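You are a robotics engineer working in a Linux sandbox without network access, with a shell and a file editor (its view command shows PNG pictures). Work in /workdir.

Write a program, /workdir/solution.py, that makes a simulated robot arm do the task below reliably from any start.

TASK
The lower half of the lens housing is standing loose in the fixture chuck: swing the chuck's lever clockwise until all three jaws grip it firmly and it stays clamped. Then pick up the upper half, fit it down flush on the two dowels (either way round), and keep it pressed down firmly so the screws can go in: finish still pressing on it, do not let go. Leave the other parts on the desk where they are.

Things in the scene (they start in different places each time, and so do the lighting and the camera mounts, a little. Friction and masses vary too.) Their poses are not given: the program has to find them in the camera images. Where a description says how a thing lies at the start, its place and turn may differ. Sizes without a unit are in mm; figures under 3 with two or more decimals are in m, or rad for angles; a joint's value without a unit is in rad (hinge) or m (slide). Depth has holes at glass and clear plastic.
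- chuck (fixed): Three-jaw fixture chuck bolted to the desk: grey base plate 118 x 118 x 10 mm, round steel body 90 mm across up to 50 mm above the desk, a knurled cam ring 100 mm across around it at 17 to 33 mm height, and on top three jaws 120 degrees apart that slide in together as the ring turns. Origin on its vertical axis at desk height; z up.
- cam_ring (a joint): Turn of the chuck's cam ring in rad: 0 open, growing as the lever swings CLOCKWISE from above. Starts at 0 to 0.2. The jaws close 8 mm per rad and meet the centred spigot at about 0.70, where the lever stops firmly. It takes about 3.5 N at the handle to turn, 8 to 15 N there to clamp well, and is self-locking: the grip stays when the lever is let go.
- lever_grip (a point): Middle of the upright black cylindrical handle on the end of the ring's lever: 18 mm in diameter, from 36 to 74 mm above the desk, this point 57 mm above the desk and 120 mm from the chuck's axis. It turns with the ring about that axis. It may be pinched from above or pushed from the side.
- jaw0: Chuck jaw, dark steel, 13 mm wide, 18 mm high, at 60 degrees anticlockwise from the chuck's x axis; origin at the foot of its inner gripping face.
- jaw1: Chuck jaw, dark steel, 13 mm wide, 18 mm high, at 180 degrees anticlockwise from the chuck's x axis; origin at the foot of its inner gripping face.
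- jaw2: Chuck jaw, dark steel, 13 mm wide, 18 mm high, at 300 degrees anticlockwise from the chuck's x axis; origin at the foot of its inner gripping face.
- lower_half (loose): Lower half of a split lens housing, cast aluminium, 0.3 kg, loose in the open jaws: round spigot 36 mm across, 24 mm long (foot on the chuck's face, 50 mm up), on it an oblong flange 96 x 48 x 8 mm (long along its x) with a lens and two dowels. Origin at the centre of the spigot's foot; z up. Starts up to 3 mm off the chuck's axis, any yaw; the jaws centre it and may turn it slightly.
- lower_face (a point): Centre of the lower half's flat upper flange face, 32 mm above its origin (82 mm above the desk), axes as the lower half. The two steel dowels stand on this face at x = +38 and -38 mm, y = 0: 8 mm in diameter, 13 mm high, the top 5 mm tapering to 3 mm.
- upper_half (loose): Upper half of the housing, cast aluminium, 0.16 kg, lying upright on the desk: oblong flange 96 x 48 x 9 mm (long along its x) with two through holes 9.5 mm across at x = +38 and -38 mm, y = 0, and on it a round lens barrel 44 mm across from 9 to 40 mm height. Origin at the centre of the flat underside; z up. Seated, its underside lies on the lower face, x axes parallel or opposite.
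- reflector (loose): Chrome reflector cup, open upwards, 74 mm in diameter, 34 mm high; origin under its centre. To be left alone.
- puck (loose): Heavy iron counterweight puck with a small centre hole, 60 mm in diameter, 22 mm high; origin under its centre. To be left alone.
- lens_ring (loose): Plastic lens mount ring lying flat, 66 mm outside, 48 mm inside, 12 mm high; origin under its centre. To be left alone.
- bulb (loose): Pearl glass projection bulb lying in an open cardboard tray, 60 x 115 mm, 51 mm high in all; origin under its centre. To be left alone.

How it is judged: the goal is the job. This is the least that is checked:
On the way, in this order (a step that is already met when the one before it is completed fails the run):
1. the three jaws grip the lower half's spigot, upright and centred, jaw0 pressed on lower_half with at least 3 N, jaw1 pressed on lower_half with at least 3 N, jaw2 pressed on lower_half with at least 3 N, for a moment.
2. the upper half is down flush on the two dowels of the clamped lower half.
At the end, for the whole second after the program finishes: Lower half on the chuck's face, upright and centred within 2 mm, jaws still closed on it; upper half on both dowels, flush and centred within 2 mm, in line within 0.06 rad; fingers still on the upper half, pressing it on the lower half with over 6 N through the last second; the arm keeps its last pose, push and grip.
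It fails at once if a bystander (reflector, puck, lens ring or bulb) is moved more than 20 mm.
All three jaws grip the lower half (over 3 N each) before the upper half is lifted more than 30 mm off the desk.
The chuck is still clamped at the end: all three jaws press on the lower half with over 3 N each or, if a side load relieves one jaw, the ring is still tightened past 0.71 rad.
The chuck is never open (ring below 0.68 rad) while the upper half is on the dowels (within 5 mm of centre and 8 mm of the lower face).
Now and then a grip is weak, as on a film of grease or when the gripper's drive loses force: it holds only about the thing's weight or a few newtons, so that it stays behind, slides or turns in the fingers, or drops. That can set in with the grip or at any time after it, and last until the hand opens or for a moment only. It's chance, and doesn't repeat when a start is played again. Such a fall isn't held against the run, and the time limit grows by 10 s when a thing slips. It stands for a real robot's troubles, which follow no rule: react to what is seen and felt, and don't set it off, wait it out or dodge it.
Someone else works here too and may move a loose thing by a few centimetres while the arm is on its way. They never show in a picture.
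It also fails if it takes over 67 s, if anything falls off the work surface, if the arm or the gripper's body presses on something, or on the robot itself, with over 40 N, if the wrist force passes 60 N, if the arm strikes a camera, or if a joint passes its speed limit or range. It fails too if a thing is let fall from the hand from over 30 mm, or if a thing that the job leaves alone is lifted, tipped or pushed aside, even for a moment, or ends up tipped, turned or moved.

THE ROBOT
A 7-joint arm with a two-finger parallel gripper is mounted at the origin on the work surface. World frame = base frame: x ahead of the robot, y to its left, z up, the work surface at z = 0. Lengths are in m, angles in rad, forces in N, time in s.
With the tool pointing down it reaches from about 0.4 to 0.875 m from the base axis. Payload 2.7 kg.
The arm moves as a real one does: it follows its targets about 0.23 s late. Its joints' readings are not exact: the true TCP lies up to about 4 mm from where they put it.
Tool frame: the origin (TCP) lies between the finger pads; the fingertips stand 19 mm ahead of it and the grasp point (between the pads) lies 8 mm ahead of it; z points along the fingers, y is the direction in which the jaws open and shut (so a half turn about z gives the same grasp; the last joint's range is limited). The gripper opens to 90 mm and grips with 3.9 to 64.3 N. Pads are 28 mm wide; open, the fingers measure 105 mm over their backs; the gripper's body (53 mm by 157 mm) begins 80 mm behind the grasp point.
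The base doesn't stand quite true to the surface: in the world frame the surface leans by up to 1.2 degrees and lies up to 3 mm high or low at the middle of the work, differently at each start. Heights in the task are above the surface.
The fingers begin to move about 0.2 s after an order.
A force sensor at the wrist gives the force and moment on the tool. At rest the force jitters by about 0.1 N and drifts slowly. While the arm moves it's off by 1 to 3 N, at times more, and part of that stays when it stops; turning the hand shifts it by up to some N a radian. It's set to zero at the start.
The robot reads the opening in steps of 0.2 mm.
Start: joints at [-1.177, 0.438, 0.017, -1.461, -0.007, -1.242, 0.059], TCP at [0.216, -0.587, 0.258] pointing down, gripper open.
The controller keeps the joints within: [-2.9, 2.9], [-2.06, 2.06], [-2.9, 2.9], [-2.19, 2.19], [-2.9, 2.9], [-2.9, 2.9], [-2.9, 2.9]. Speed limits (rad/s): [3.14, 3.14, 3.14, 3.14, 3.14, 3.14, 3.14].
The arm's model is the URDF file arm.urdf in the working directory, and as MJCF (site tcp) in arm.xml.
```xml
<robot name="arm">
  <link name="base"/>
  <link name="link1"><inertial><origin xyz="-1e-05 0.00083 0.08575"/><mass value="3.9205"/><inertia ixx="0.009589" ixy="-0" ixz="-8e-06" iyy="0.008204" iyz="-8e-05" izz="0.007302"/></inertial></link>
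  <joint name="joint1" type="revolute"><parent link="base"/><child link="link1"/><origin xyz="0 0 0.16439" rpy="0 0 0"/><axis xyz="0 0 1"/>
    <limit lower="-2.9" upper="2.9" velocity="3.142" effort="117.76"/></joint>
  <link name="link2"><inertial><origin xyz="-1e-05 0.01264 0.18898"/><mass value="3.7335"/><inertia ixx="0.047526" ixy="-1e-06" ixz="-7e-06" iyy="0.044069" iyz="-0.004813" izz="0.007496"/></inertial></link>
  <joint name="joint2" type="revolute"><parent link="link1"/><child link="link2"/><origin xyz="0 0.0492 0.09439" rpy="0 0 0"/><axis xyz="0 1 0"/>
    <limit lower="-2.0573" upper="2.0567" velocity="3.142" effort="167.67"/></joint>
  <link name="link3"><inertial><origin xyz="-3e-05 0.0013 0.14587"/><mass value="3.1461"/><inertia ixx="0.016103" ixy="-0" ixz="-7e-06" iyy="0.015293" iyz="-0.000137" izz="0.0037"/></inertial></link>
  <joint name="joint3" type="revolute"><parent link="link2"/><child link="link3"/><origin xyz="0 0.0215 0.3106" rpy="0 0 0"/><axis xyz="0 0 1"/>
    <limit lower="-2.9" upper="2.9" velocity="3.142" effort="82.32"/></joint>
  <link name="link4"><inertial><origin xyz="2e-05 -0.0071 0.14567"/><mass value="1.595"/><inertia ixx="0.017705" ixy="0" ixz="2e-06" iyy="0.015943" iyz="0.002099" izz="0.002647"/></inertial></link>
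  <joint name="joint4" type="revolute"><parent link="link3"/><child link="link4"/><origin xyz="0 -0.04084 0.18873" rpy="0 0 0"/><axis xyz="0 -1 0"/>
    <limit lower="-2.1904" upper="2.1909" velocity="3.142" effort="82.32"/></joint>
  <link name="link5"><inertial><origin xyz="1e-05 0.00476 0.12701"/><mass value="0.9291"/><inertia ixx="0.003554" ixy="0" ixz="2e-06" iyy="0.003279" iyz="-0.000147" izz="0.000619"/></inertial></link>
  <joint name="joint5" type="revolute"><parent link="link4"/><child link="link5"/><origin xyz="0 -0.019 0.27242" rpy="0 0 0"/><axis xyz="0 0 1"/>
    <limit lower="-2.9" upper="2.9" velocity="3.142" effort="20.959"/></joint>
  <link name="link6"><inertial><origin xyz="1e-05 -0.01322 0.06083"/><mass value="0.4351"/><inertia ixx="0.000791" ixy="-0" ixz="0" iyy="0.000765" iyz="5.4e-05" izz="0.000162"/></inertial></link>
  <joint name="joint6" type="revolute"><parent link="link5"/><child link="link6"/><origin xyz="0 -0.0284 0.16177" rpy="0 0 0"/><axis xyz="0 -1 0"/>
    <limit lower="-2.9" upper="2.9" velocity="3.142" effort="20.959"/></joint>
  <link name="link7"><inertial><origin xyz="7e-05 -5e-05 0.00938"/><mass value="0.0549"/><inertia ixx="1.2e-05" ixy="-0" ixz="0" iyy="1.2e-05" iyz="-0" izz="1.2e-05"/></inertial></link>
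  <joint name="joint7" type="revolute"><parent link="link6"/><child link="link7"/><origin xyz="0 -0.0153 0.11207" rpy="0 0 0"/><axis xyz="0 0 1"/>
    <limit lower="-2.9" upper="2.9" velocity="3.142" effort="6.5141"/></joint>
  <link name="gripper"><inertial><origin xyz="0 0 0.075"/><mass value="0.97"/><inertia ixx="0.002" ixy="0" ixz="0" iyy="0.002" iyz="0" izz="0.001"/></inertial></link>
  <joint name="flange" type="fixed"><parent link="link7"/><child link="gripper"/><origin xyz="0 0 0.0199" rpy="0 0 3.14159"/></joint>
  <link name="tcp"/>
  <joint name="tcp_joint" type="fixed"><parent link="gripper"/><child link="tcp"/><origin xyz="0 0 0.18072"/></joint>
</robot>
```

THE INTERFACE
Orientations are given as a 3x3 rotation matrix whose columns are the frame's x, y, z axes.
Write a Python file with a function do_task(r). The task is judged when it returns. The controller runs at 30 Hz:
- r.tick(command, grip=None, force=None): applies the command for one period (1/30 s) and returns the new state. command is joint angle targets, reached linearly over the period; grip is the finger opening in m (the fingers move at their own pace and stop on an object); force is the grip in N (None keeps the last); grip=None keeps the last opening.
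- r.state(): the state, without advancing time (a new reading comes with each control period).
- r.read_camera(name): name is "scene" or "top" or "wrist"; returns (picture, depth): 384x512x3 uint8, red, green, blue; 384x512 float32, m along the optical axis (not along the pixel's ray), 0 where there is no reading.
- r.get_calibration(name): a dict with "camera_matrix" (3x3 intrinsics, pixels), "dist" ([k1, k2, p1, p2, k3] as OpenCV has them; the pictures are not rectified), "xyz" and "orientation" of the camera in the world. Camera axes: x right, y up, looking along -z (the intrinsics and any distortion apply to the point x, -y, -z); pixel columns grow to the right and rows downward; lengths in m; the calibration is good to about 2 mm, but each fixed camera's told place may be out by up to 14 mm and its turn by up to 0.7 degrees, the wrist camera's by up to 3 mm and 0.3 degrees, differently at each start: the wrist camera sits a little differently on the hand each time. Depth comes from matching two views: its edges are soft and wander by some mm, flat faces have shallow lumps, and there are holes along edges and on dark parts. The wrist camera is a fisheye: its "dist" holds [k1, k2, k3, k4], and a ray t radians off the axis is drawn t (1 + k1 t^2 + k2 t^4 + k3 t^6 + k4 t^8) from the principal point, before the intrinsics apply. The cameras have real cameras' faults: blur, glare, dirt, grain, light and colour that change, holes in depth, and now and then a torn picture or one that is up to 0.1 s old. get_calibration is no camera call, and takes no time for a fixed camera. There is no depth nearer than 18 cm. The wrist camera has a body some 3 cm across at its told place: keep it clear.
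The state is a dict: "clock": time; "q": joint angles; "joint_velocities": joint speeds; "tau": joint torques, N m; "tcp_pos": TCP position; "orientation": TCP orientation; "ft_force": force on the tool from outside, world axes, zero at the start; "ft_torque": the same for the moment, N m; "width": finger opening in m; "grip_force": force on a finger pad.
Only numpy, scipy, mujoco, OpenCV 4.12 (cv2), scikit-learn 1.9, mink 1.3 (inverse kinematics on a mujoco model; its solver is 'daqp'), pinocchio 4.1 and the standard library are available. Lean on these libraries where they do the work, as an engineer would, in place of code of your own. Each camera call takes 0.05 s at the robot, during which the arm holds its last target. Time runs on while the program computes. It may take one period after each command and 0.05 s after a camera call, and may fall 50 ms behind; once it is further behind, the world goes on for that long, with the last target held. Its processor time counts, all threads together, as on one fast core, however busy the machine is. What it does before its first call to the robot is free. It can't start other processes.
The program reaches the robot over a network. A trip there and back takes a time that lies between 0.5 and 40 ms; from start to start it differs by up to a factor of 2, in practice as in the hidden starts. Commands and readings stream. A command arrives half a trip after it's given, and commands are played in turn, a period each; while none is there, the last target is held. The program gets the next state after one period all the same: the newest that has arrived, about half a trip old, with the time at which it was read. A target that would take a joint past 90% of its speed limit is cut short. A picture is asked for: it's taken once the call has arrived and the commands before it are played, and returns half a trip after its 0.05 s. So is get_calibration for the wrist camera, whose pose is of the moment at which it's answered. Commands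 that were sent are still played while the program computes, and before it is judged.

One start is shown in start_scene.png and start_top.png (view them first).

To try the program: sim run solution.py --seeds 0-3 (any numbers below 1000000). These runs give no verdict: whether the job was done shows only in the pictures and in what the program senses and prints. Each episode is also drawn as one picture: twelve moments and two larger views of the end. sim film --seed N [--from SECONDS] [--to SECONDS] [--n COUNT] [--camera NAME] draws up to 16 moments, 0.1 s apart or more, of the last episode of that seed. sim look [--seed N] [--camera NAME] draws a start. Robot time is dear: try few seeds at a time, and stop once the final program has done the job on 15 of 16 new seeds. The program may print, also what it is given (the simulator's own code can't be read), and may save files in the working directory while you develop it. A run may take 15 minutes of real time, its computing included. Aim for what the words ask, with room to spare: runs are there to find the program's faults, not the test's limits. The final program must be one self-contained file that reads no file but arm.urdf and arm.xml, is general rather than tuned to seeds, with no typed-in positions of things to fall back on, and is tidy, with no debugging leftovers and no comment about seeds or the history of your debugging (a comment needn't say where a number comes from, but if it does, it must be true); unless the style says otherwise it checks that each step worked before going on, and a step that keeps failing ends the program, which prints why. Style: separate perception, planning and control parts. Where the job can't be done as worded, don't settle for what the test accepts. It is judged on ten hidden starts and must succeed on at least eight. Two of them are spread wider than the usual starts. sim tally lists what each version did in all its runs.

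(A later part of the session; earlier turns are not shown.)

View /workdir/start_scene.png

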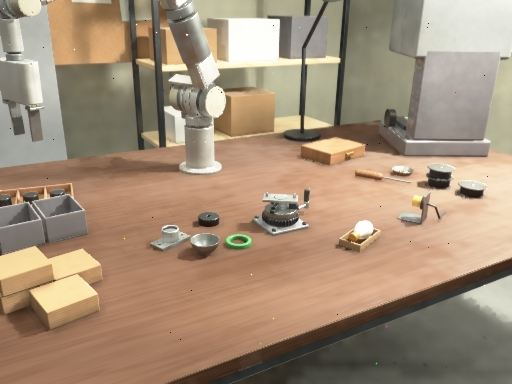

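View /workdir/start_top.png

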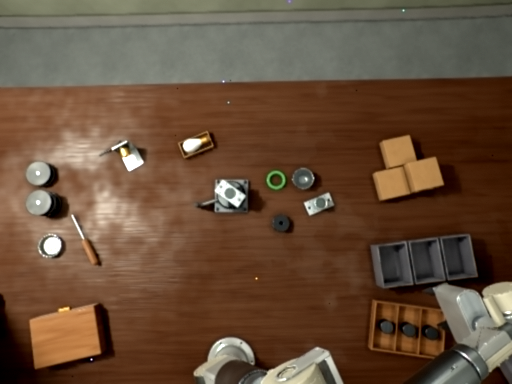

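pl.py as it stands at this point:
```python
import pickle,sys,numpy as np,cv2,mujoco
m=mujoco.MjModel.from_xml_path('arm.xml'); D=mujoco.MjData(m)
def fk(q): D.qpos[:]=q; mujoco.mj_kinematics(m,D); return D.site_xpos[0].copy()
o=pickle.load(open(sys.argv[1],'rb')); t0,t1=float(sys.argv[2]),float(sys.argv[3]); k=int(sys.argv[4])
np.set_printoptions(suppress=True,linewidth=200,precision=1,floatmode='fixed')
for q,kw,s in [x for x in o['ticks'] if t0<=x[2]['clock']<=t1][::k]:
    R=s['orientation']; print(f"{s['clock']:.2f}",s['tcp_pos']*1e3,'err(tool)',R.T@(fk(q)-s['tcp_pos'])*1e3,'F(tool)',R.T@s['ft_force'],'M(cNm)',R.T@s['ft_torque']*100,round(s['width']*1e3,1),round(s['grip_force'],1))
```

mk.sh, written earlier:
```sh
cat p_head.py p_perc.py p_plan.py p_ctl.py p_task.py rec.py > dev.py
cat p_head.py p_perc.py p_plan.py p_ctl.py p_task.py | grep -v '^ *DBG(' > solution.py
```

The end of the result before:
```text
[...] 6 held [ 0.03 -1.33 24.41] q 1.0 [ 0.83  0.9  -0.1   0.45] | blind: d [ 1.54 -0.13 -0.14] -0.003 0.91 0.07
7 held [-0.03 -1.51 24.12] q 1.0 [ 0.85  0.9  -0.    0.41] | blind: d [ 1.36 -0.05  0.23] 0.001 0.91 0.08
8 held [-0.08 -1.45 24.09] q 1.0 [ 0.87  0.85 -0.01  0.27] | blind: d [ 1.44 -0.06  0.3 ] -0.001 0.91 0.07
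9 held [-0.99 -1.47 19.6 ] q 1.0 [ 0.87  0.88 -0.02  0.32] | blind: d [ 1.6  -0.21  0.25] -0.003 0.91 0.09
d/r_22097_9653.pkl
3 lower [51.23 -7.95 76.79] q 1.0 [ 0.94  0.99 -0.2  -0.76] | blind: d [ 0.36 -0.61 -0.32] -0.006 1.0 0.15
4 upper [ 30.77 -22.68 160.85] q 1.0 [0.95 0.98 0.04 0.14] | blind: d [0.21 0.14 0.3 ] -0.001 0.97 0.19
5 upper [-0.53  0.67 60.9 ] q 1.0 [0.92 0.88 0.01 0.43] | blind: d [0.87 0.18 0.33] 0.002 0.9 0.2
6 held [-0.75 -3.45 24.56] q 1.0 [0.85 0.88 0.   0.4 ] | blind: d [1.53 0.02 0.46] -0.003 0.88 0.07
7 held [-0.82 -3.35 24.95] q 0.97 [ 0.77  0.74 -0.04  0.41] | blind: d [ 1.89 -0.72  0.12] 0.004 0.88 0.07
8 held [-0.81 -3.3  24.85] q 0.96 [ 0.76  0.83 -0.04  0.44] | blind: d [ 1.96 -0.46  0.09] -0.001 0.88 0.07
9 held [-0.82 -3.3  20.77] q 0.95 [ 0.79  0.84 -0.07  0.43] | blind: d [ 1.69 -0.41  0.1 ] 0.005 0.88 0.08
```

```bash
cd /workdir; sh mk.sh; sim run dev.py --seeds 0,7-13 > o.txt 2>&1 || cat o.txt; grep -v 'drawn\|survey\|printed' o.txt | cut -c1-220
```

```text
seed 0: ran (32.97 s, 1.15 s of it while the program computed)
  peaks (forces smoothed over 0.04 s; joint_speed as a share of its limit): {'wrist_N': 17.52, 'joint_speed': 0.68}
    [3.4] lower 0.641 0.912 [525.974  45.042  83.397] 81.384
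    [11.9] clamp 0.626 0.561 11.655
    Clamped: lever swung 0.56 rad and pushed with 11.7 N
    [14.8] lower 0.737 0.919 [526.322  47.21   83.109] 81.064
    [16.9] upper 0.686 0.869 [ 497.497 -226.553    7.842] 8.986
    [18.8] upper 0.558 0.91 [ 497.142 -226.058    7.47 ] 9.021
    [21.0] gripped 0.043 50.004 [-0.138  0.206  1.567]
    [21.0] misfit 275.274 -82.978 0.344
    [22.2] held 0 1.0 0.052 [-0.879 -0.555 23.587]
    [22.2] lift 0.741 0.052 49.998 [ 0.097  0.175 -1.563]
    [24.9] held 0 0.94 0.016 [-0.967 -0.614 23.415]
    [25.0] carry 0.141 0.005 49.998 [-0.391  0.517 -1.455]
    [27.2] insert True [ 0.03  -0.415 -1.723] [-3.129 -1.163 14.499]
    [27.8] held 0 0.909 0.027 [-1.145 -0.551 23.526]
    [27.8] misfit 0.483 1.329 0.005
    [31.6] held 0 1.0 0.045 [-1.075 -0.477 19.225]
    [31.6] misfit 0.735 1.007 0.007
    Done: the upper half is seated and pressed down with 18.4 N
    d/r_22256_15376.pkl
seed 7: ran (34.68 s, 1.39 s of it while the program computed)
  peaks (forces smoothed over 0.04 s; joint_speed as a share of its limit): {'wrist_N': 17.25, 'joint_speed': 0.67}
    [3.8] lower 0.714 0.978 [572.299 162.539  83.018] 81.644
    [13.3] clamp 0.747 0.655 12.375
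    Clamped: lever swung 0.65 rad and pushed with 12.4 N
    [15.8] lower 0.819 1.0 [579.353 165.848  83.154] 81.537
    [18.2] upper 0.756 1.0 [ 587.492 -203.723    4.804] 9.296
    [20.2] upper 0.539 0.942 [ 587.815 -203.273    4.851] 9.185
    [22.5] gripped 0.043 49.998 [-0.149 -0.288  0.643]
    [22.5] misfit 370.104 -83.004 0.525
    [23.7] held 0 1.0 0.001 [ 0.218 -2.358 24.236]
    [23.7] lift 0.109 0.0 49.999 [ 0.061 -0.241 -1.483]
    [26.7] held 0 1.0 0.008 [ 0.261 -2.497 24.454]
    [26.8] carry 0.077 0.002 49.999 [ 0.397 -0.343 -1.34 ]
    [29.2] insert True [ 0.73  -0.121 -0.668] [-2.193 -0.424 13.946]
    [29.7] held 0 0.985 0.002 [ 0.104 -2.347 24.231]
    [29.8] misfit 0.794 0.726 0.0
    [33.3] held 0 1.0 0.059 [-0.176 -2.45  19.031]
    [33.3] misfit 1.218 1.627 0.002
    Done: the upper half is seated and pressed down with 18.3 N
    d/r_22259_15380.pkl
seed 8: ran (32.53 s, 1.43 s of it while the program computed)
  peaks (forces smoothed over 0.04 s; joint_speed as a share of its limit): {'wrist_N': 18.87, 'joint_speed': 0.59}; upsets: ['upper_half was moved 16 mm at 15.4 s']
    [4.0] lower 0.786 1.0 [593.122 205.549  76.942] 81.638
    [12.5] clamp 0.625 0.542 12.326
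    Clamped: lever swung 0.54 rad and pushed with 12.3 N
    [14.3] lower 0.799 1.0 [593.441 207.936  76.673] 81.522
    [16.5] upper 0.706 1.0 [ 428.968 -135.64     7.205] 9.351
    [18.4] upper 0.536 1.0 [ 429.362 -134.872    7.078] 9.278
    [20.6] gripped 0.043 49.996 [-0.087  0.458  1.472]
    [20.6] misfit 379.319 -82.489 1.205
    [21.8] held 0 1.0 0.014 [ 8.0000e-03 -2.3370e+00  2.4593e+01]
    [21.8] lift 0.141 0.003 49.995 [-0.144  0.419 -1.695]
    [25.0] held 0 1.0 0.007 [ 0.188 -2.421 24.519]
    [25.0] carry 0.186 0.001 49.996 [ 0.803  0.153 -1.517]
    [27.4] insert True [ 1.239 -0.36  -0.488] [-3.442 -0.617 13.458]
    [28.0] held 0 1.0 0.01 [ 0.129 -2.393 24.401]
    [28.0] misfit 1.377 0.547 0.001
    [31.2] held 0 1.0 0.016 [-1.006 -3.563 19.768]
    [31.2] misfit 1.399 0.459 0.002
    Done: the upper half is seated and pressed down with 17.0 N
    d/r_22261_15382.pkl
seed 9: ran (34.17 s, 1.35 s of it while the program computed)
  peaks (forces smoothed over 0.04 s; joint_speed as a share of its limit): {'wrist_N': 16.9, 'joint_speed': 0.65}; upsets: ['upper_half was moved 22 mm at 15.7 s']
    [3.9] lower 0.796 0.993 [664.595 -76.803  77.566] 81.22
    [12.4] clamp 0.638 0.567 12.286
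    Clamped: lever swung 0.57 rad and pushed with 12.3 N
    [14.8] lower 0.798 0.993 [663.371 -73.472  76.127] 80.908
    [17.2] upper 0.814 1.0 [ 501.421 -362.875    9.118] 9.078
    [19.2] upper 0.516 1.0 [ 501.83  -361.768    8.201] 8.997
    [21.5] gripped 0.043 50.0 [-0.579  0.183  0.892]
    [21.5] misfit 329.365 -82.093 1.199
    [22.6] held 0 1.0 0.023 [-2.9200e-01 -1.6000e-02  2.4951e+01]
    [22.7] lift 0.289 0.003 50.0 [-0.083  0.123 -1.452]
    [25.6] held 0 1.0 0.004 [-0.24  -0.193 24.656]
    [25.6] carry 0.015 0.001 50.0 [-0.222  0.372 -1.194]
    [28.2] insert True [ 0.925 -0.959 -0.228] [-4.255  0.303 13.772]
    [28.7] held 0 1.0 0.007 [-0.282 -0.153 24.638]
    [28.7] misfit 1.364 0.285 0.0
    [32.8] held 0 1.0 0.007 [-1.399 -0.137 19.415]
    [32.9] misfit 1.427 0.217 0.002
    Done: the upper half is seated and pressed down with 17.7 N
    d/r_22261_15381.pkl
seed 10: ran (35.79 s, 1.23 s of it while the program computed)
  peaks (forces smoothed over 0.04 s; joint_speed as a share of its limit): {'wrist_N': 20.6, 'joint_speed': 0.66}
    [3.4] lower 0.747 0.978 [506.285   7.959  78.621] 81.945
    [12.5] clamp 0.709 0.623 12.334
    Clamped: lever swung 0.62 rad and pushed with 12.3 N
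    [14.4] lower 0.822 1.0 [507.394   7.417  78.561] 81.925
    [16.9] upper 0.79 0.963 [ 632.42  -333.536    1.1  ] 9.539
    [18.9] upper 0.555 1.0 [ 632.565 -333.319    1.243] 9.536
    [21.1] gripped 0.043 50.003 [-0.246 -0.308  1.113]
    [21.1] misfit 363.896 -81.983 1.065
    [22.3] held 0 1.0 0.013 [ 8.0000e-03 -3.4900e+00  2.4525e+01]
    [22.4] lift 0.041 0.003 49.999 [ 0.065 -0.152 -1.64 ]
    [25.2] held 0 1.0 0.007 [ 0.137 -3.27  24.596]
    [25.2] carry 0.319 0.002 49.999 [ 0.533  0.177 -1.255]
    [27.6] insert True [ 0.724  0.456 -0.53 ] [-3.067 -0.03  16.357]
    [28.1] held 0 1.0 0.007 [ 0.132 -3.253 24.56 ]
    [28.2] misfit 1.09 0.563 0.001
    [34.4] held 0 1.0 0.012 [ 0.153 -3.22  22.767]
    [34.5] misfit 1.211 0.575 0.0
    Done: the upper half is seated and pressed down with 19.3 N
    d/r_22315_17888.pkl
seed 11: ran (32.1 s, 1.18 s of it while the program computed)
  peaks (forces smoothed over 0.04 s; joint_speed as a share of its limit): {'wrist_N': 21.63, 'joint_speed': 0.58}
    [3.3] lower 0.686 1.0 [503.361  35.735  72.375] 81.777
    [12.7] clamp 0.753 0.682 12.905
    Clamped: lever swung 0.68 rad and pushed with 12.9 N
    [14.7] lower 0.804 0.985 [498.834  39.126  72.144] 81.623
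    [16.9] upper 0.792 0.972 [ 636.476 -190.904    1.775] 9.385
    [18.9] upper 0.571 1.0 [ 637.032 -190.369    1.905] 9.349
    [21.3] gripped 0.043 49.996 [0.012 0.069 0.557]
    [21.3] misfit 266.878 -83.003 1.277
    [22.4] held 0 1.0 0.009 [ 0.303 -0.453 24.391]
    [22.5] lift 0.026 0.002 49.993 [ 0.081  0.249 -1.374]
    [25.2] held 0 1.0 0.008 [ 0.278 -0.368 24.339]
    [25.3] carry 0.165 0.003 49.992 [ 0.411 -0.073 -1.502]
    [27.7] insert True [ 0.521  0.326 -0.621] [-4.435  0.675 19.691]
    [28.2] held 0 1.0 0.007 [ 0.292 -0.351 24.304]
    [28.2] misfit 0.756 0.638 0.0
    [30.7] held 0 1.0 0.012 [-0.788 -0.542 21.694]
    [30.8] misfit 0.715 0.641 0.002
    Done: the upper half is seated and pressed down with 19.1 N
    d/r_22308_17992.pkl
seed 12: ran (34.19 s, 1.14 s of it while the program computed)
  peaks (forces smoothed over 0.04 s; joint_speed as a share of its limit): {'wrist_N': 20.14, 'joint_speed': 0.63}
    [3.5] lower 0.668 0.939 [471.605 149.089  77.961] 81.587
    [12.9] clamp 0.754 0.66 12.358
    Clamped: lever swung 0.66 rad and pushed with 12.4 N
    [14.9] lower 0.791 0.985 [476.133 148.327  77.76 ] 81.321
    [17.2] upper 0.759 0.991 [ 391.706 -263.547    8.26 ] 9.065
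    [19.1] upper 0.552 0.971 [ 392.5   -263.319    8.202] 9.068
    [21.5] gripped 0.043 49.998 [0.207 0.627 1.657]
    [21.5] misfit 419.468 -82.015 0.4
    [22.6] held 0 1.0 0.021 [-0.236 -1.653 24.868]
    [22.7] lift 0.253 0.003 49.999 [ 0.079  0.062 -2.171]
    [25.8] held 0 1.0 0.008 [-0.495 -1.664 24.689]
    [25.8] carry 0.031 0.004 49.998 [-0.214  0.02  -1.852]
    [28.3] insert True [ 0.081  0.031 -0.108] [-5.2250e+00 -6.0000e-03  1.9631e+01]
    [28.8] held 0 0.94 0.008 [-0.519 -1.755 24.312]
    [28.8] misfit 0.648 0.22 0.0
    [32.8] held 0 0.953 0.015 [-1.445 -1.715 18.51 ]
    [32.9] misfit 0.755 0.158 0.003
    Done: the upper half is seated and pressed down with 18.8 N
    d/r_22310_18074.pkl
seed 13: ran (34.22 s, 1.18 s of it while the program computed)
  peaks (forces smoothed over 0.04 s; joint_speed as a share of its limit): {'wrist_N': 17.2, 'joint_speed': 0.61}; upsets: ['upper_half was moved 32 mm at 1.8 s']
    [3.8] lower 0.767 0.976 [583.183 133.756  79.079] 82.164
    [13.4] clamp 0.788 0.718 12.119
    Clamped: lever swung 0.72 rad and pushed with 12.1 N
    [15.5] lower 0.798 1.0 [582.009 132.371  79.241] 81.949
    [17.8] upper 0.755 1.0 [ 502.781 -283.51     6.098] 9.684
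    [19.7] upper 0.548 1.0 [ 503.12  -282.497    5.633] 9.52
    [22.0] gripped 0.043 50.0 [-0.233 -0.113  1.096]
    [22.0] misfit 422.091 -83.809 1.368
    [23.1] held 0 1.0 0.005 [-0.5    0.184 24.172]
    [23.2] lift 0.197 0.002 49.999 [-0.075 -0.082 -1.547]
    [26.1] held 0 1.0 0.006 [-0.442  0.295 24.441]
    [26.2] carry 0.245 0.007 49.998 [ 0.203 -0.313 -1.452]
    [28.6] insert True [ 0.696 -0.206 -0.513] [-2.202 -1.37  13.456]
    [29.1] held 0 0.985 0.007 [-0.429  0.374 24.468]
    [29.1] misfit 0.782 0.446 0.0
    [32.9] held 0 0.984 0.007 [-1.223  0.381 19.821]
    [32.9] misfit 0.93 0.498 0.0
    Done: the upper half is seated and pressed down with 18.1 N
    d/r_22312_18077.pkl
8 run
```

View /workdir/pics/film_30_10.png

```bash
cd /workdir; python pl.py d/r_22315_17888.pkl 27.4 35 5;  python pl.py d/r_22261_15382.pkl 24.8 32 4
```

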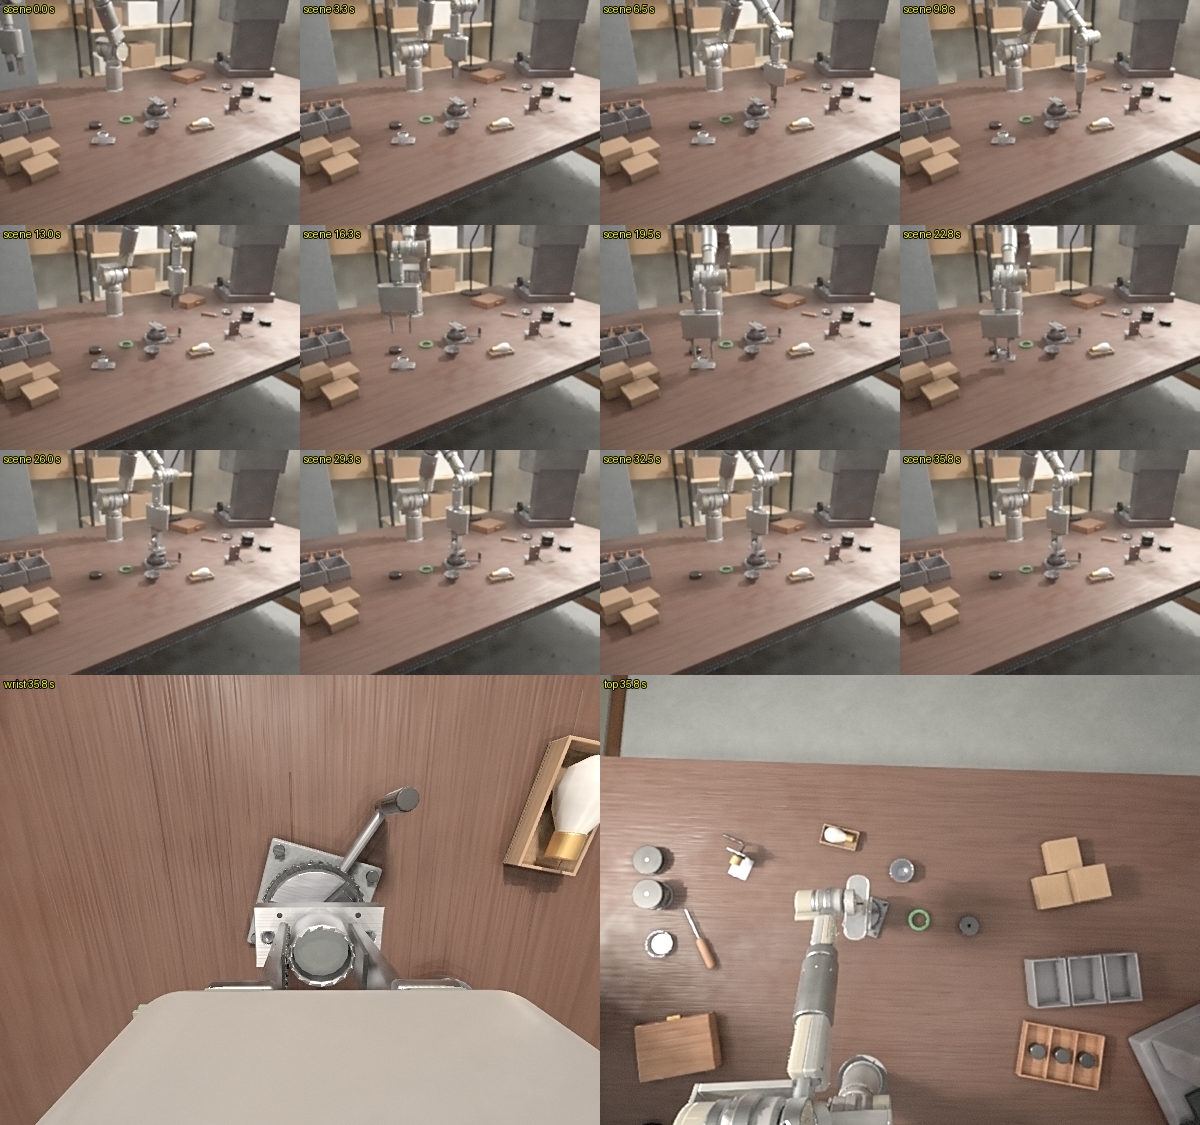

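```text
27.42 [511.4   7.8 112.9] err(tool) [-0.7  0.0  2.4] F(tool) [-0.0  0.2  1.6] M(cNm) [-2.5 -0.6  0.5] 43.2 50.0
27.58 [511.7   7.8 112.7] err(tool) [-0.7 -0.3  2.5] F(tool) [ -0.4  -2.8 -13.0] M(cNm) [71.2  1.9 -0.7] 43.2 50.0
27.75 [512.0   7.8 112.7] err(tool) [-0.8 -0.6  2.5] F(tool) [ -0.5  -3.3 -15.7] M(cNm) [92.4  2.3  0.1] 43.2 50.0
27.92 [512.1   7.8 112.7] err(tool) [-0.8 -0.7  2.5] F(tool) [ -0.6  -3.4 -16.5] M(cNm) [98.5  1.5 -1.0] 43.2 50.0
28.22 [512.2   7.8 112.6] err(tool) [-0.8 -0.8  2.4] F(tool) [-0.7  0.7 -5.2] M(cNm) [2.1 1.5 0.8] 43.7 3.9
28.38 [512.2   7.8 111.5] err(tool) [-0.8 -0.8  1.4] F(tool) [-0.1 -1.1 -7.5] M(cNm) [29.2  3.4  0.3] 43.9 4.0
28.55 [512.3   7.8 111.5] err(tool) [-0.8 -0.8  1.5] F(tool) [-0.2 -1.3 -8.3] M(cNm) [34.1  4.2 -0.0] 43.9 4.0
28.72 [512.2   7.8 111.5] err(tool) [-0.8 -0.8  2.0] F(tool) [-0.2 -1.2 -8.1] M(cNm) [34.9  2.9 -0.8] 43.9 4.0
28.88 [512.3   7.8 111.5] err(tool) [-0.8 -0.8  2.5] F(tool) [-0.1 -1.8 -8.1] M(cNm) [54.7  2.7  0.2] 43.9 4.0
29.05 [512.2   7.8 110.7] err(tool) [-0.8 -0.8  2.3] F(tool) [ -0.0  -1.8 -11.3] M(cNm) [54.2  7.0  0.2] 43.9 5.7
29.22 [512.2   7.8 110.7] err(tool) [-0.8 -0.8  2.7] F(tool) [ -0.0  -2.1 -11.9] M(cNm) [62.3  7.9  0.6] 43.9 5.9
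29.38 [512.2   7.8 110.7] err(tool) [-0.8 -0.8  2.9] F(tool) [ -0.0  -2.8 -12.5] M(cNm) [80.5  8.3  0.1] 43.9 6.3
29.55 [512.2   7.8 110.6] err(tool) [-0.8 -0.8  3.0] F(tool) [  0.4  -4.2 -18.4] M(cNm) [112.2  13.0  -1.0] 43.9 9.0
29.72 [512.2   7.8 110.6] err(tool) [-0.8 -0.8  3.0] F(tool) [  0.3  -4.0 -18.6] M(cNm) [111.5  12.2  -0.4] 43.9 9.0
29.88 [512.2   7.8 110.6] err(tool) [-0.8 -0.8  3.0] F(tool) [  0.5  -4.1 -18.7] M(cNm) [113.6  15.3  -0.3] 43.9 9.0
30.05 [512.2   7.8 110.6] err(tool) [-0.8 -0.8  3.0] F(tool) [  0.1  -4.6 -19.8] M(cNm) [134.1  13.5  -0.7] 43.6 26.5
30.22 [512.2   7.8 110.6] err(tool) [-0.8 -0.8  3.0] F(tool) [  0.3  -4.9 -20.0] M(cNm) [132.8  13.9  -1.5] 43.6 26.5
30.38 [512.2   7.8 110.6] err(tool) [-0.8 -0.8  2.8] F(tool) [  0.3  -4.8 -19.9] M(cNm) [134.6  14.7  -1.2] 43.6 26.5
30.55 [512.2   7.8 110.6] err(tool) [-0.8 -0.8  2.6] F(tool) [  0.2  -4.9 -19.8] M(cNm) [132.3  15.1  -0.0] 43.6 26.5
30.72 [512.2   7.8 110.6] err(tool) [-0.8 -0.8  2.3] F(tool) [  0.5  -4.9 -20.2] M(cNm) [134.1  13.9  -1.9] 43.6 26.5
30.88 [512.2   7.8 110.6] err(tool) [-0.8 -0.8  2.1] F(tool) [  0.3  -4.9 -19.7] M(cNm) [132.7  13.1  -0.4] 43.6 26.5
31.05 [512.2   7.8 110.6] err(tool) [-0.8 -0.8  1.9] F(tool) [  0.3  -5.0 -19.9] M(cNm) [133.1  14.9   0.7] 43.6 26.5
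31.22 [512.2   7.8 110.6] err(tool) [-0.8 -0.8  1.6] F(tool) [  0.3  -4.9 -19.7] M(cNm) [133.4  15.9  -0.6] 43.6 26.5
31.38 [512.2   7.8 110.6] err(tool) [-0.8 -0.8  1.4] F(tool) [  0.3  -4.7 -20.1] M(cNm) [133.0  13.4  -0.4] 43.6 26.5
31.55 [512.2   7.8 110.6] err(tool) [-0.8 -0.8  1.2] F(tool) [  0.3  -4.8 -20.1] M(cNm) [134.3  13.3   0.2] 43.6 26.5
31.72 [512.2   7.8 110.6] err(tool) [-0.8 -0.8  0.9] F(tool) [  0.1  -5.0 -20.0] M(cNm) [134.0  13.4   0.0] 43.6 26.5
31.88 [512.2   7.8 110.6] err(tool) [-0.8 -0.8  0.7] F(tool) [  0.2  -4.9 -19.9] M(cNm) [132.1  14.5   0.7] 43.6 26.5
32.05 [512.2   7.8 110.6] err(tool) [-0.8 -0.8  0.5] F(tool) [  0.3  -4.7 -19.9] M(cNm) [132.9  13.1  -1.4] 43.6 26.5
32.22 [512.2   7.8 110.6] err(tool) [-0.8 -0.8  0.2] F(tool) [  0.1  -4.6 -20.0] M(cNm) [133.7  15.0   0.3] 43.6 26.5
32.38 [512.2   7.8 110.6] err(tool) [-0.8 -0.8  0.0] F(tool) [  0.3  -5.0 -19.9] M(cNm) [133.8  13.3  -0.5] 43.6 26.5
32.55 [512.2   7.8 110.6] err(tool) [-0.8 -0.8 -0.2] F(tool) [  0.4  -4.9 -19.8] M(cNm) [133.5  14.5   0.7] 43.6 26.5
32.72 [512.2   7.8 110.6] err(tool) [-0.8 -0.8 -0.5] F(tool) [  0.3  -4.9 -19.9] M(cNm) [133.9  14.3   0.0] 43.6 26.5
32.88 [512.2   7.8 110.6] err(tool) [-0.8 -0.8 -0.7] F(tool) [  0.1  -4.9 -19.9] M(cNm) [133.5  12.6   0.3] 43.6 26.5
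33.05 [512.2   7.8 110.6] err(tool) [-0.8 -0.8 -0.9] F(tool) [  0.2  -4.8 -20.0] M(cNm) [133.4  15.2   0.7] 43.6 26.5
33.22 [512.2   7.8 110.6] err(tool) [-0.8 -0.8 -1.1] F(tool) [  0.3  -3.7 -18.9] M(cNm) [105.6  14.5   0.5] 43.6 26.4
33.38 [512.2   7.8 110.6] err(tool) [-0.8 -0.8 -1.3] F(tool) [  0.3  -3.8 -18.9] M(cNm) [104.1  14.3  -1.1] 43.6 26.4
33.55 [512.2   7.8 110.7] err(tool) [-0.8 -0.8 -1.4] F(tool) [  0.2  -2.4 -17.5] M(cNm) [74.7 14.4 -1.5] 43.6 26.2
33.72 [512.2   7.8 110.7] err(tool) [-0.8 -0.8 -1.4] F(tool) [  0.3  -2.6 -17.6] M(cNm) [77.9 14.5  3.3] 43.6 26.2
33.88 [512.2   7.8 110.6] err(tool) [-0.8 -0.8 -1.4] F(tool) [  0.3  -2.4 -17.8] M(cNm) [76.6 13.3  1.2] 43.6 26.2
34.05 [512.2   7.8 110.6] err(tool) [-0.8 -0.8 -1.4] F(tool) [  0.2  -2.5 -17.8] M(cNm) [77.0 12.6 -1.4] 43.6 26.2
34.22 [512.2   7.8 110.6] err(tool) [-0.8 -0.8 -1.4] F(tool) [  0.2  -2.7 -17.8] M(cNm) [77.1 13.9  2.2] 43.6 26.2
24.82 [596.1 206.6 139.2] err(tool) [ 0.4 -0.5  0.1] F(tool) [0.7 0.8 1.4] M(cNm) [-0.4  2.5 -0.4] 43.2 50.0
25.10 [596.1 206.7 139.1] err(tool) [ 0.3 -0.4  0.0] F(tool) [1.0 0.6 1.5] M(cNm) [-1.0  3.3  0.2] 43.2 50.0
25.23 [596.1 206.7 139.1] err(tool) [ 0.2 -0.3  6.4] F(tool) [0.9 0.4 1.2] M(cNm) [-0.5  1.9  0.4] 43.2 50.0
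25.37 [595.7 207.4 137.8] err(tool) [-0.3  0.5 11.5] F(tool) [1.1 0.6 1.1] M(cNm) [ 1.1  3.4 -0.4] 43.2 50.0
25.50 [598.1 208.4 133.5] err(tool) [-2.6 -0.9  8.5] F(tool) [2.2 0.7 1.8] M(cNm) [-3.2  5.9  0.3] 43.2 50.0
25.63 [596.9 208.0 128.5] err(tool) [-1.6 -0.2  4.9] F(tool) [1.3 0.5 1.5] M(cNm) [1.4 1.0 0.3] 43.2 50.0
25.77 [596.1 207.6 125.6] err(tool) [-0.9  0.2  3.4] F(tool) [1.0 0.6 1.9] M(cNm) [-1.2  0.1 -0.6] 43.2 50.0
25.90 [595.8 207.5 123.9] err(tool) [-0.7  0.4  2.9] F(tool) [0.9 0.3 1.4] M(cNm) [-0.7  1.5  0.1] 43.2 50.0
26.03 [595.7 207.5 122.4] err(tool) [-0.6  0.5  2.7] F(tool) [1.2 0.7 1.4] M(cNm) [-1.3 -0.6 -0.8] 43.2 50.0
26.17 [595.6 207.5 120.9] err(tool) [-0.5  0.6  2.6] F(tool) [0.9 0.3 1.2] M(cNm) [-2.0  0.0  2.2] 43.2 50.0
26.30 [595.4 207.6 119.5] err(tool) [-0.6  0.8  2.5] F(tool) [0.8 0.6 1.6] M(cNm) [-0.8  2.3  0.1] 43.2 50.0
26.43 [595.4 207.6 118.1] err(tool) [-0.6  0.8  2.5] F(tool) [1.1 0.5 1.6] M(cNm) [-0.8  1.5 -0.5] 43.2 50.0
26.57 [595.3 207.6 116.7] err(tool) [-0.6  0.8  2.5] F(tool) [1.2 0.3 1.6] M(cNm) [-2.3  2.2 -0.8] 43.2 50.0
26.70 [595.3 207.6 115.4] err(tool) [-0.6  0.8  2.5] F(tool) [0.9 0.2 1.5] M(cNm) [-1.6  1.1  2.0] 43.2 50.0
26.83 [595.3 207.6 114.1] err(tool) [-0.6  0.8  2.5] F(tool) [1.3 0.5 1.6] M(cNm) [1.2 2.6 0.3] 43.2 50.0
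26.97 [595.3 207.6 112.7] err(tool) [-0.6  0.8  2.4] F(tool) [0.7 0.4 1.7] M(cNm) [-0.5  1.8 -1.0] 43.2 50.0
27.10 [595.3 207.6 111.4] err(tool) [-0.6  0.8  2.5] F(tool) [0.6 0.5 1.2] M(cNm) [-1.6  1.1  0.7] 43.2 50.0
27.23 [595.5 207.7 110.8] err(tool) [-0.8  0.7  3.2] F(tool) [-0.1 -0.7 -5.2] M(cNm) [  5.4 -21.0   0.6] 43.2 50.0
27.37 [595.9 207.8 110.8] err(tool) [-1.2  0.4  3.2] F(tool) [ -1.3  -1.6 -11.0] M(cNm) [ 27.2 -46.2   1.0] 43.2 50.0
27.50 [596.1 207.9 110.8] err(tool) [-1.3  0.3  3.2] F(tool) [ -1.9  -1.9 -12.7] M(cNm) [ 40.2 -60.1   1.7] 43.2 50.0
27.63 [596.2 207.9 110.8] err(tool) [-1.4  0.3  3.2] F(tool) [ -2.3  -2.1 -13.4] M(cNm) [ 46.1 -65.5   0.2] 43.2 50.0
27.77 [596.2 207.9 110.8] err(tool) [-1.4  0.3  3.2] F(tool) [ -2.3  -2.2 -13.5] M(cNm) [ 48.5 -68.7   2.2] 43.2 50.0
28.04 [596.3 208.0 110.2] err(tool) [-1.5  0.2  2.6] F(tool) [-0.6 -1.6 -7.9] M(cNm) [ 50.4 -28.8   0.1] 43.9 4.0
28.18 [596.3 208.1 109.7] err(tool) [-1.6  0.3  2.1] F(tool) [ 0.8 -1.2 -9.1] M(cNm) [38.2 -4.7  0.4] 43.9 4.0
28.31 [596.0 207.9 108.5] err(tool) [-1.3  0.4  0.9] F(tool) [ 0.8  1.1 -0.1] M(cNm) [-8.6  2.7  0.3] 43.9 3.3
28.44 [595.4 207.6 107.4] err(tool) [-0.7  0.7  0.6] F(tool) [ 1.0  0.8 -0.4] M(cNm) [-10.2   2.7   0.8] 43.9 3.2
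28.57 [595.2 207.6 107.0] err(tool) [-0.6  0.8  1.0] F(tool) [ 1.1  0.8 -0.3] M(cNm) [-9.9  4.1 -0.3] 43.9 3.2
28.71 [595.2 207.6 106.4] err(tool) [-0.6  0.9  1.2] F(tool) [ 1.1  0.3 -0.2] M(cNm) [-2.3  0.4  0.2] 43.9 3.2
28.84 [595.2 207.6 106.3] err(tool) [-0.6  0.9  1.8] F(tool) [ 0.5 -0.5 -4.9] M(cNm) [24.3 -9.7 -0.2] 43.9 3.8
28.98 [595.7 207.8 106.2] err(tool) [-1.1  0.6  2.3] F(tool) [ 0.5 -0.6 -8.4] M(cNm) [35.2 -7.4 -1.6] 44.6 4.5
29.11 [596.2 208.0 106.2] err(tool) [-1.5  0.3  2.7] F(tool) [  0.5   0.1 -10.2] M(cNm) [ 29.7 -10.4  -2.2] 45.3 5.4
29.24 [596.5 208.1 106.2] err(tool) [-1.8  0.1  3.0] F(tool) [  0.0  -0.1 -12.1] M(cNm) [ 35.3 -12.6  -0.5] 45.6 6.3
29.38 [596.7 208.2 106.2] err(tool) [-1.9 -0.0  3.1] F(tool) [  0.2  -0.0 -13.5] M(cNm) [ 37.6 -14.6  -0.8] 45.9 7.0
29.51 [596.8 208.2 106.2] err(tool) [-2.1 -0.1  3.3] F(tool) [ -0.0  -0.2 -14.4] M(cNm) [ 40.4 -15.7  -0.5] 46.0 7.5
29.64 [596.9 208.3 106.2] err(tool) [-2.2 -0.2  3.3] F(tool) [  0.1  -0.1 -15.2] M(cNm) [ 41.9 -16.2  -1.1] 46.2 7.8
29.77 [597.0 208.3 106.2] err(tool) [-2.2 -0.2  3.3] F(tool) [  0.1  -0.2 -15.4] M(cNm) [ 40.8 -16.9  -1.7] 46.3 8.0
29.91 [597.0 208.3 106.1] err(tool) [-2.3 -0.2  3.3] F(tool) [  0.1   0.1 -15.7] M(cNm) [ 41.3 -17.5  -2.3] 46.3 8.0
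30.04 [597.0 208.3 106.2] err(tool) [-2.3 -0.2  3.3] F(tool) [  0.0   0.2 -15.6] M(cNm) [ 43.3 -15.0  -1.9] 46.3 8.0
30.18 [597.1 208.3 106.2] err(tool) [-2.3 -0.2  3.3] F(tool) [  0.2  -0.1 -15.8] M(cNm) [ 41.2 -16.6  -1.1] 46.3 8.0
30.31 [597.0 208.3 106.2] err(tool) [-2.3 -0.2  3.3] F(tool) [  0.2   0.1 -15.7] M(cNm) [ 42.8 -17.2  -2.3] 46.3 8.0
30.44 [597.0 208.3 106.2] err(tool) [-2.3 -0.2  3.3] F(tool) [  0.3  -0.1 -15.6] M(cNm) [ 43.0 -17.7  -1.7] 46.3 8.0
30.57 [597.0 208.3 106.1] err(tool) [-2.3 -0.2  3.3] F(tool) [ -0.0  -0.1 -15.6] M(cNm) [ 43.7 -16.9  -1.4] 46.3 8.0
30.71 [597.0 208.3 106.2] err(tool) [-2.3 -0.2  3.3] F(tool) [  0.2  -0.0 -15.8] M(cNm) [ 42.4 -15.5  -0.4] 46.3 8.0
30.84 [597.0 208.3 106.1] err(tool) [-2.3 -0.2  3.3] F(tool) [  0.2   0.1 -15.6] M(cNm) [ 43.0 -17.2  -2.2] 46.3 8.0
30.98 [597.0 208.3 106.2] err(tool) [-2.3 -0.2  3.3] F(tool) [  0.0  -0.1 -15.7] M(cNm) [ 42.8 -15.6  -1.8] 46.3 8.0
```

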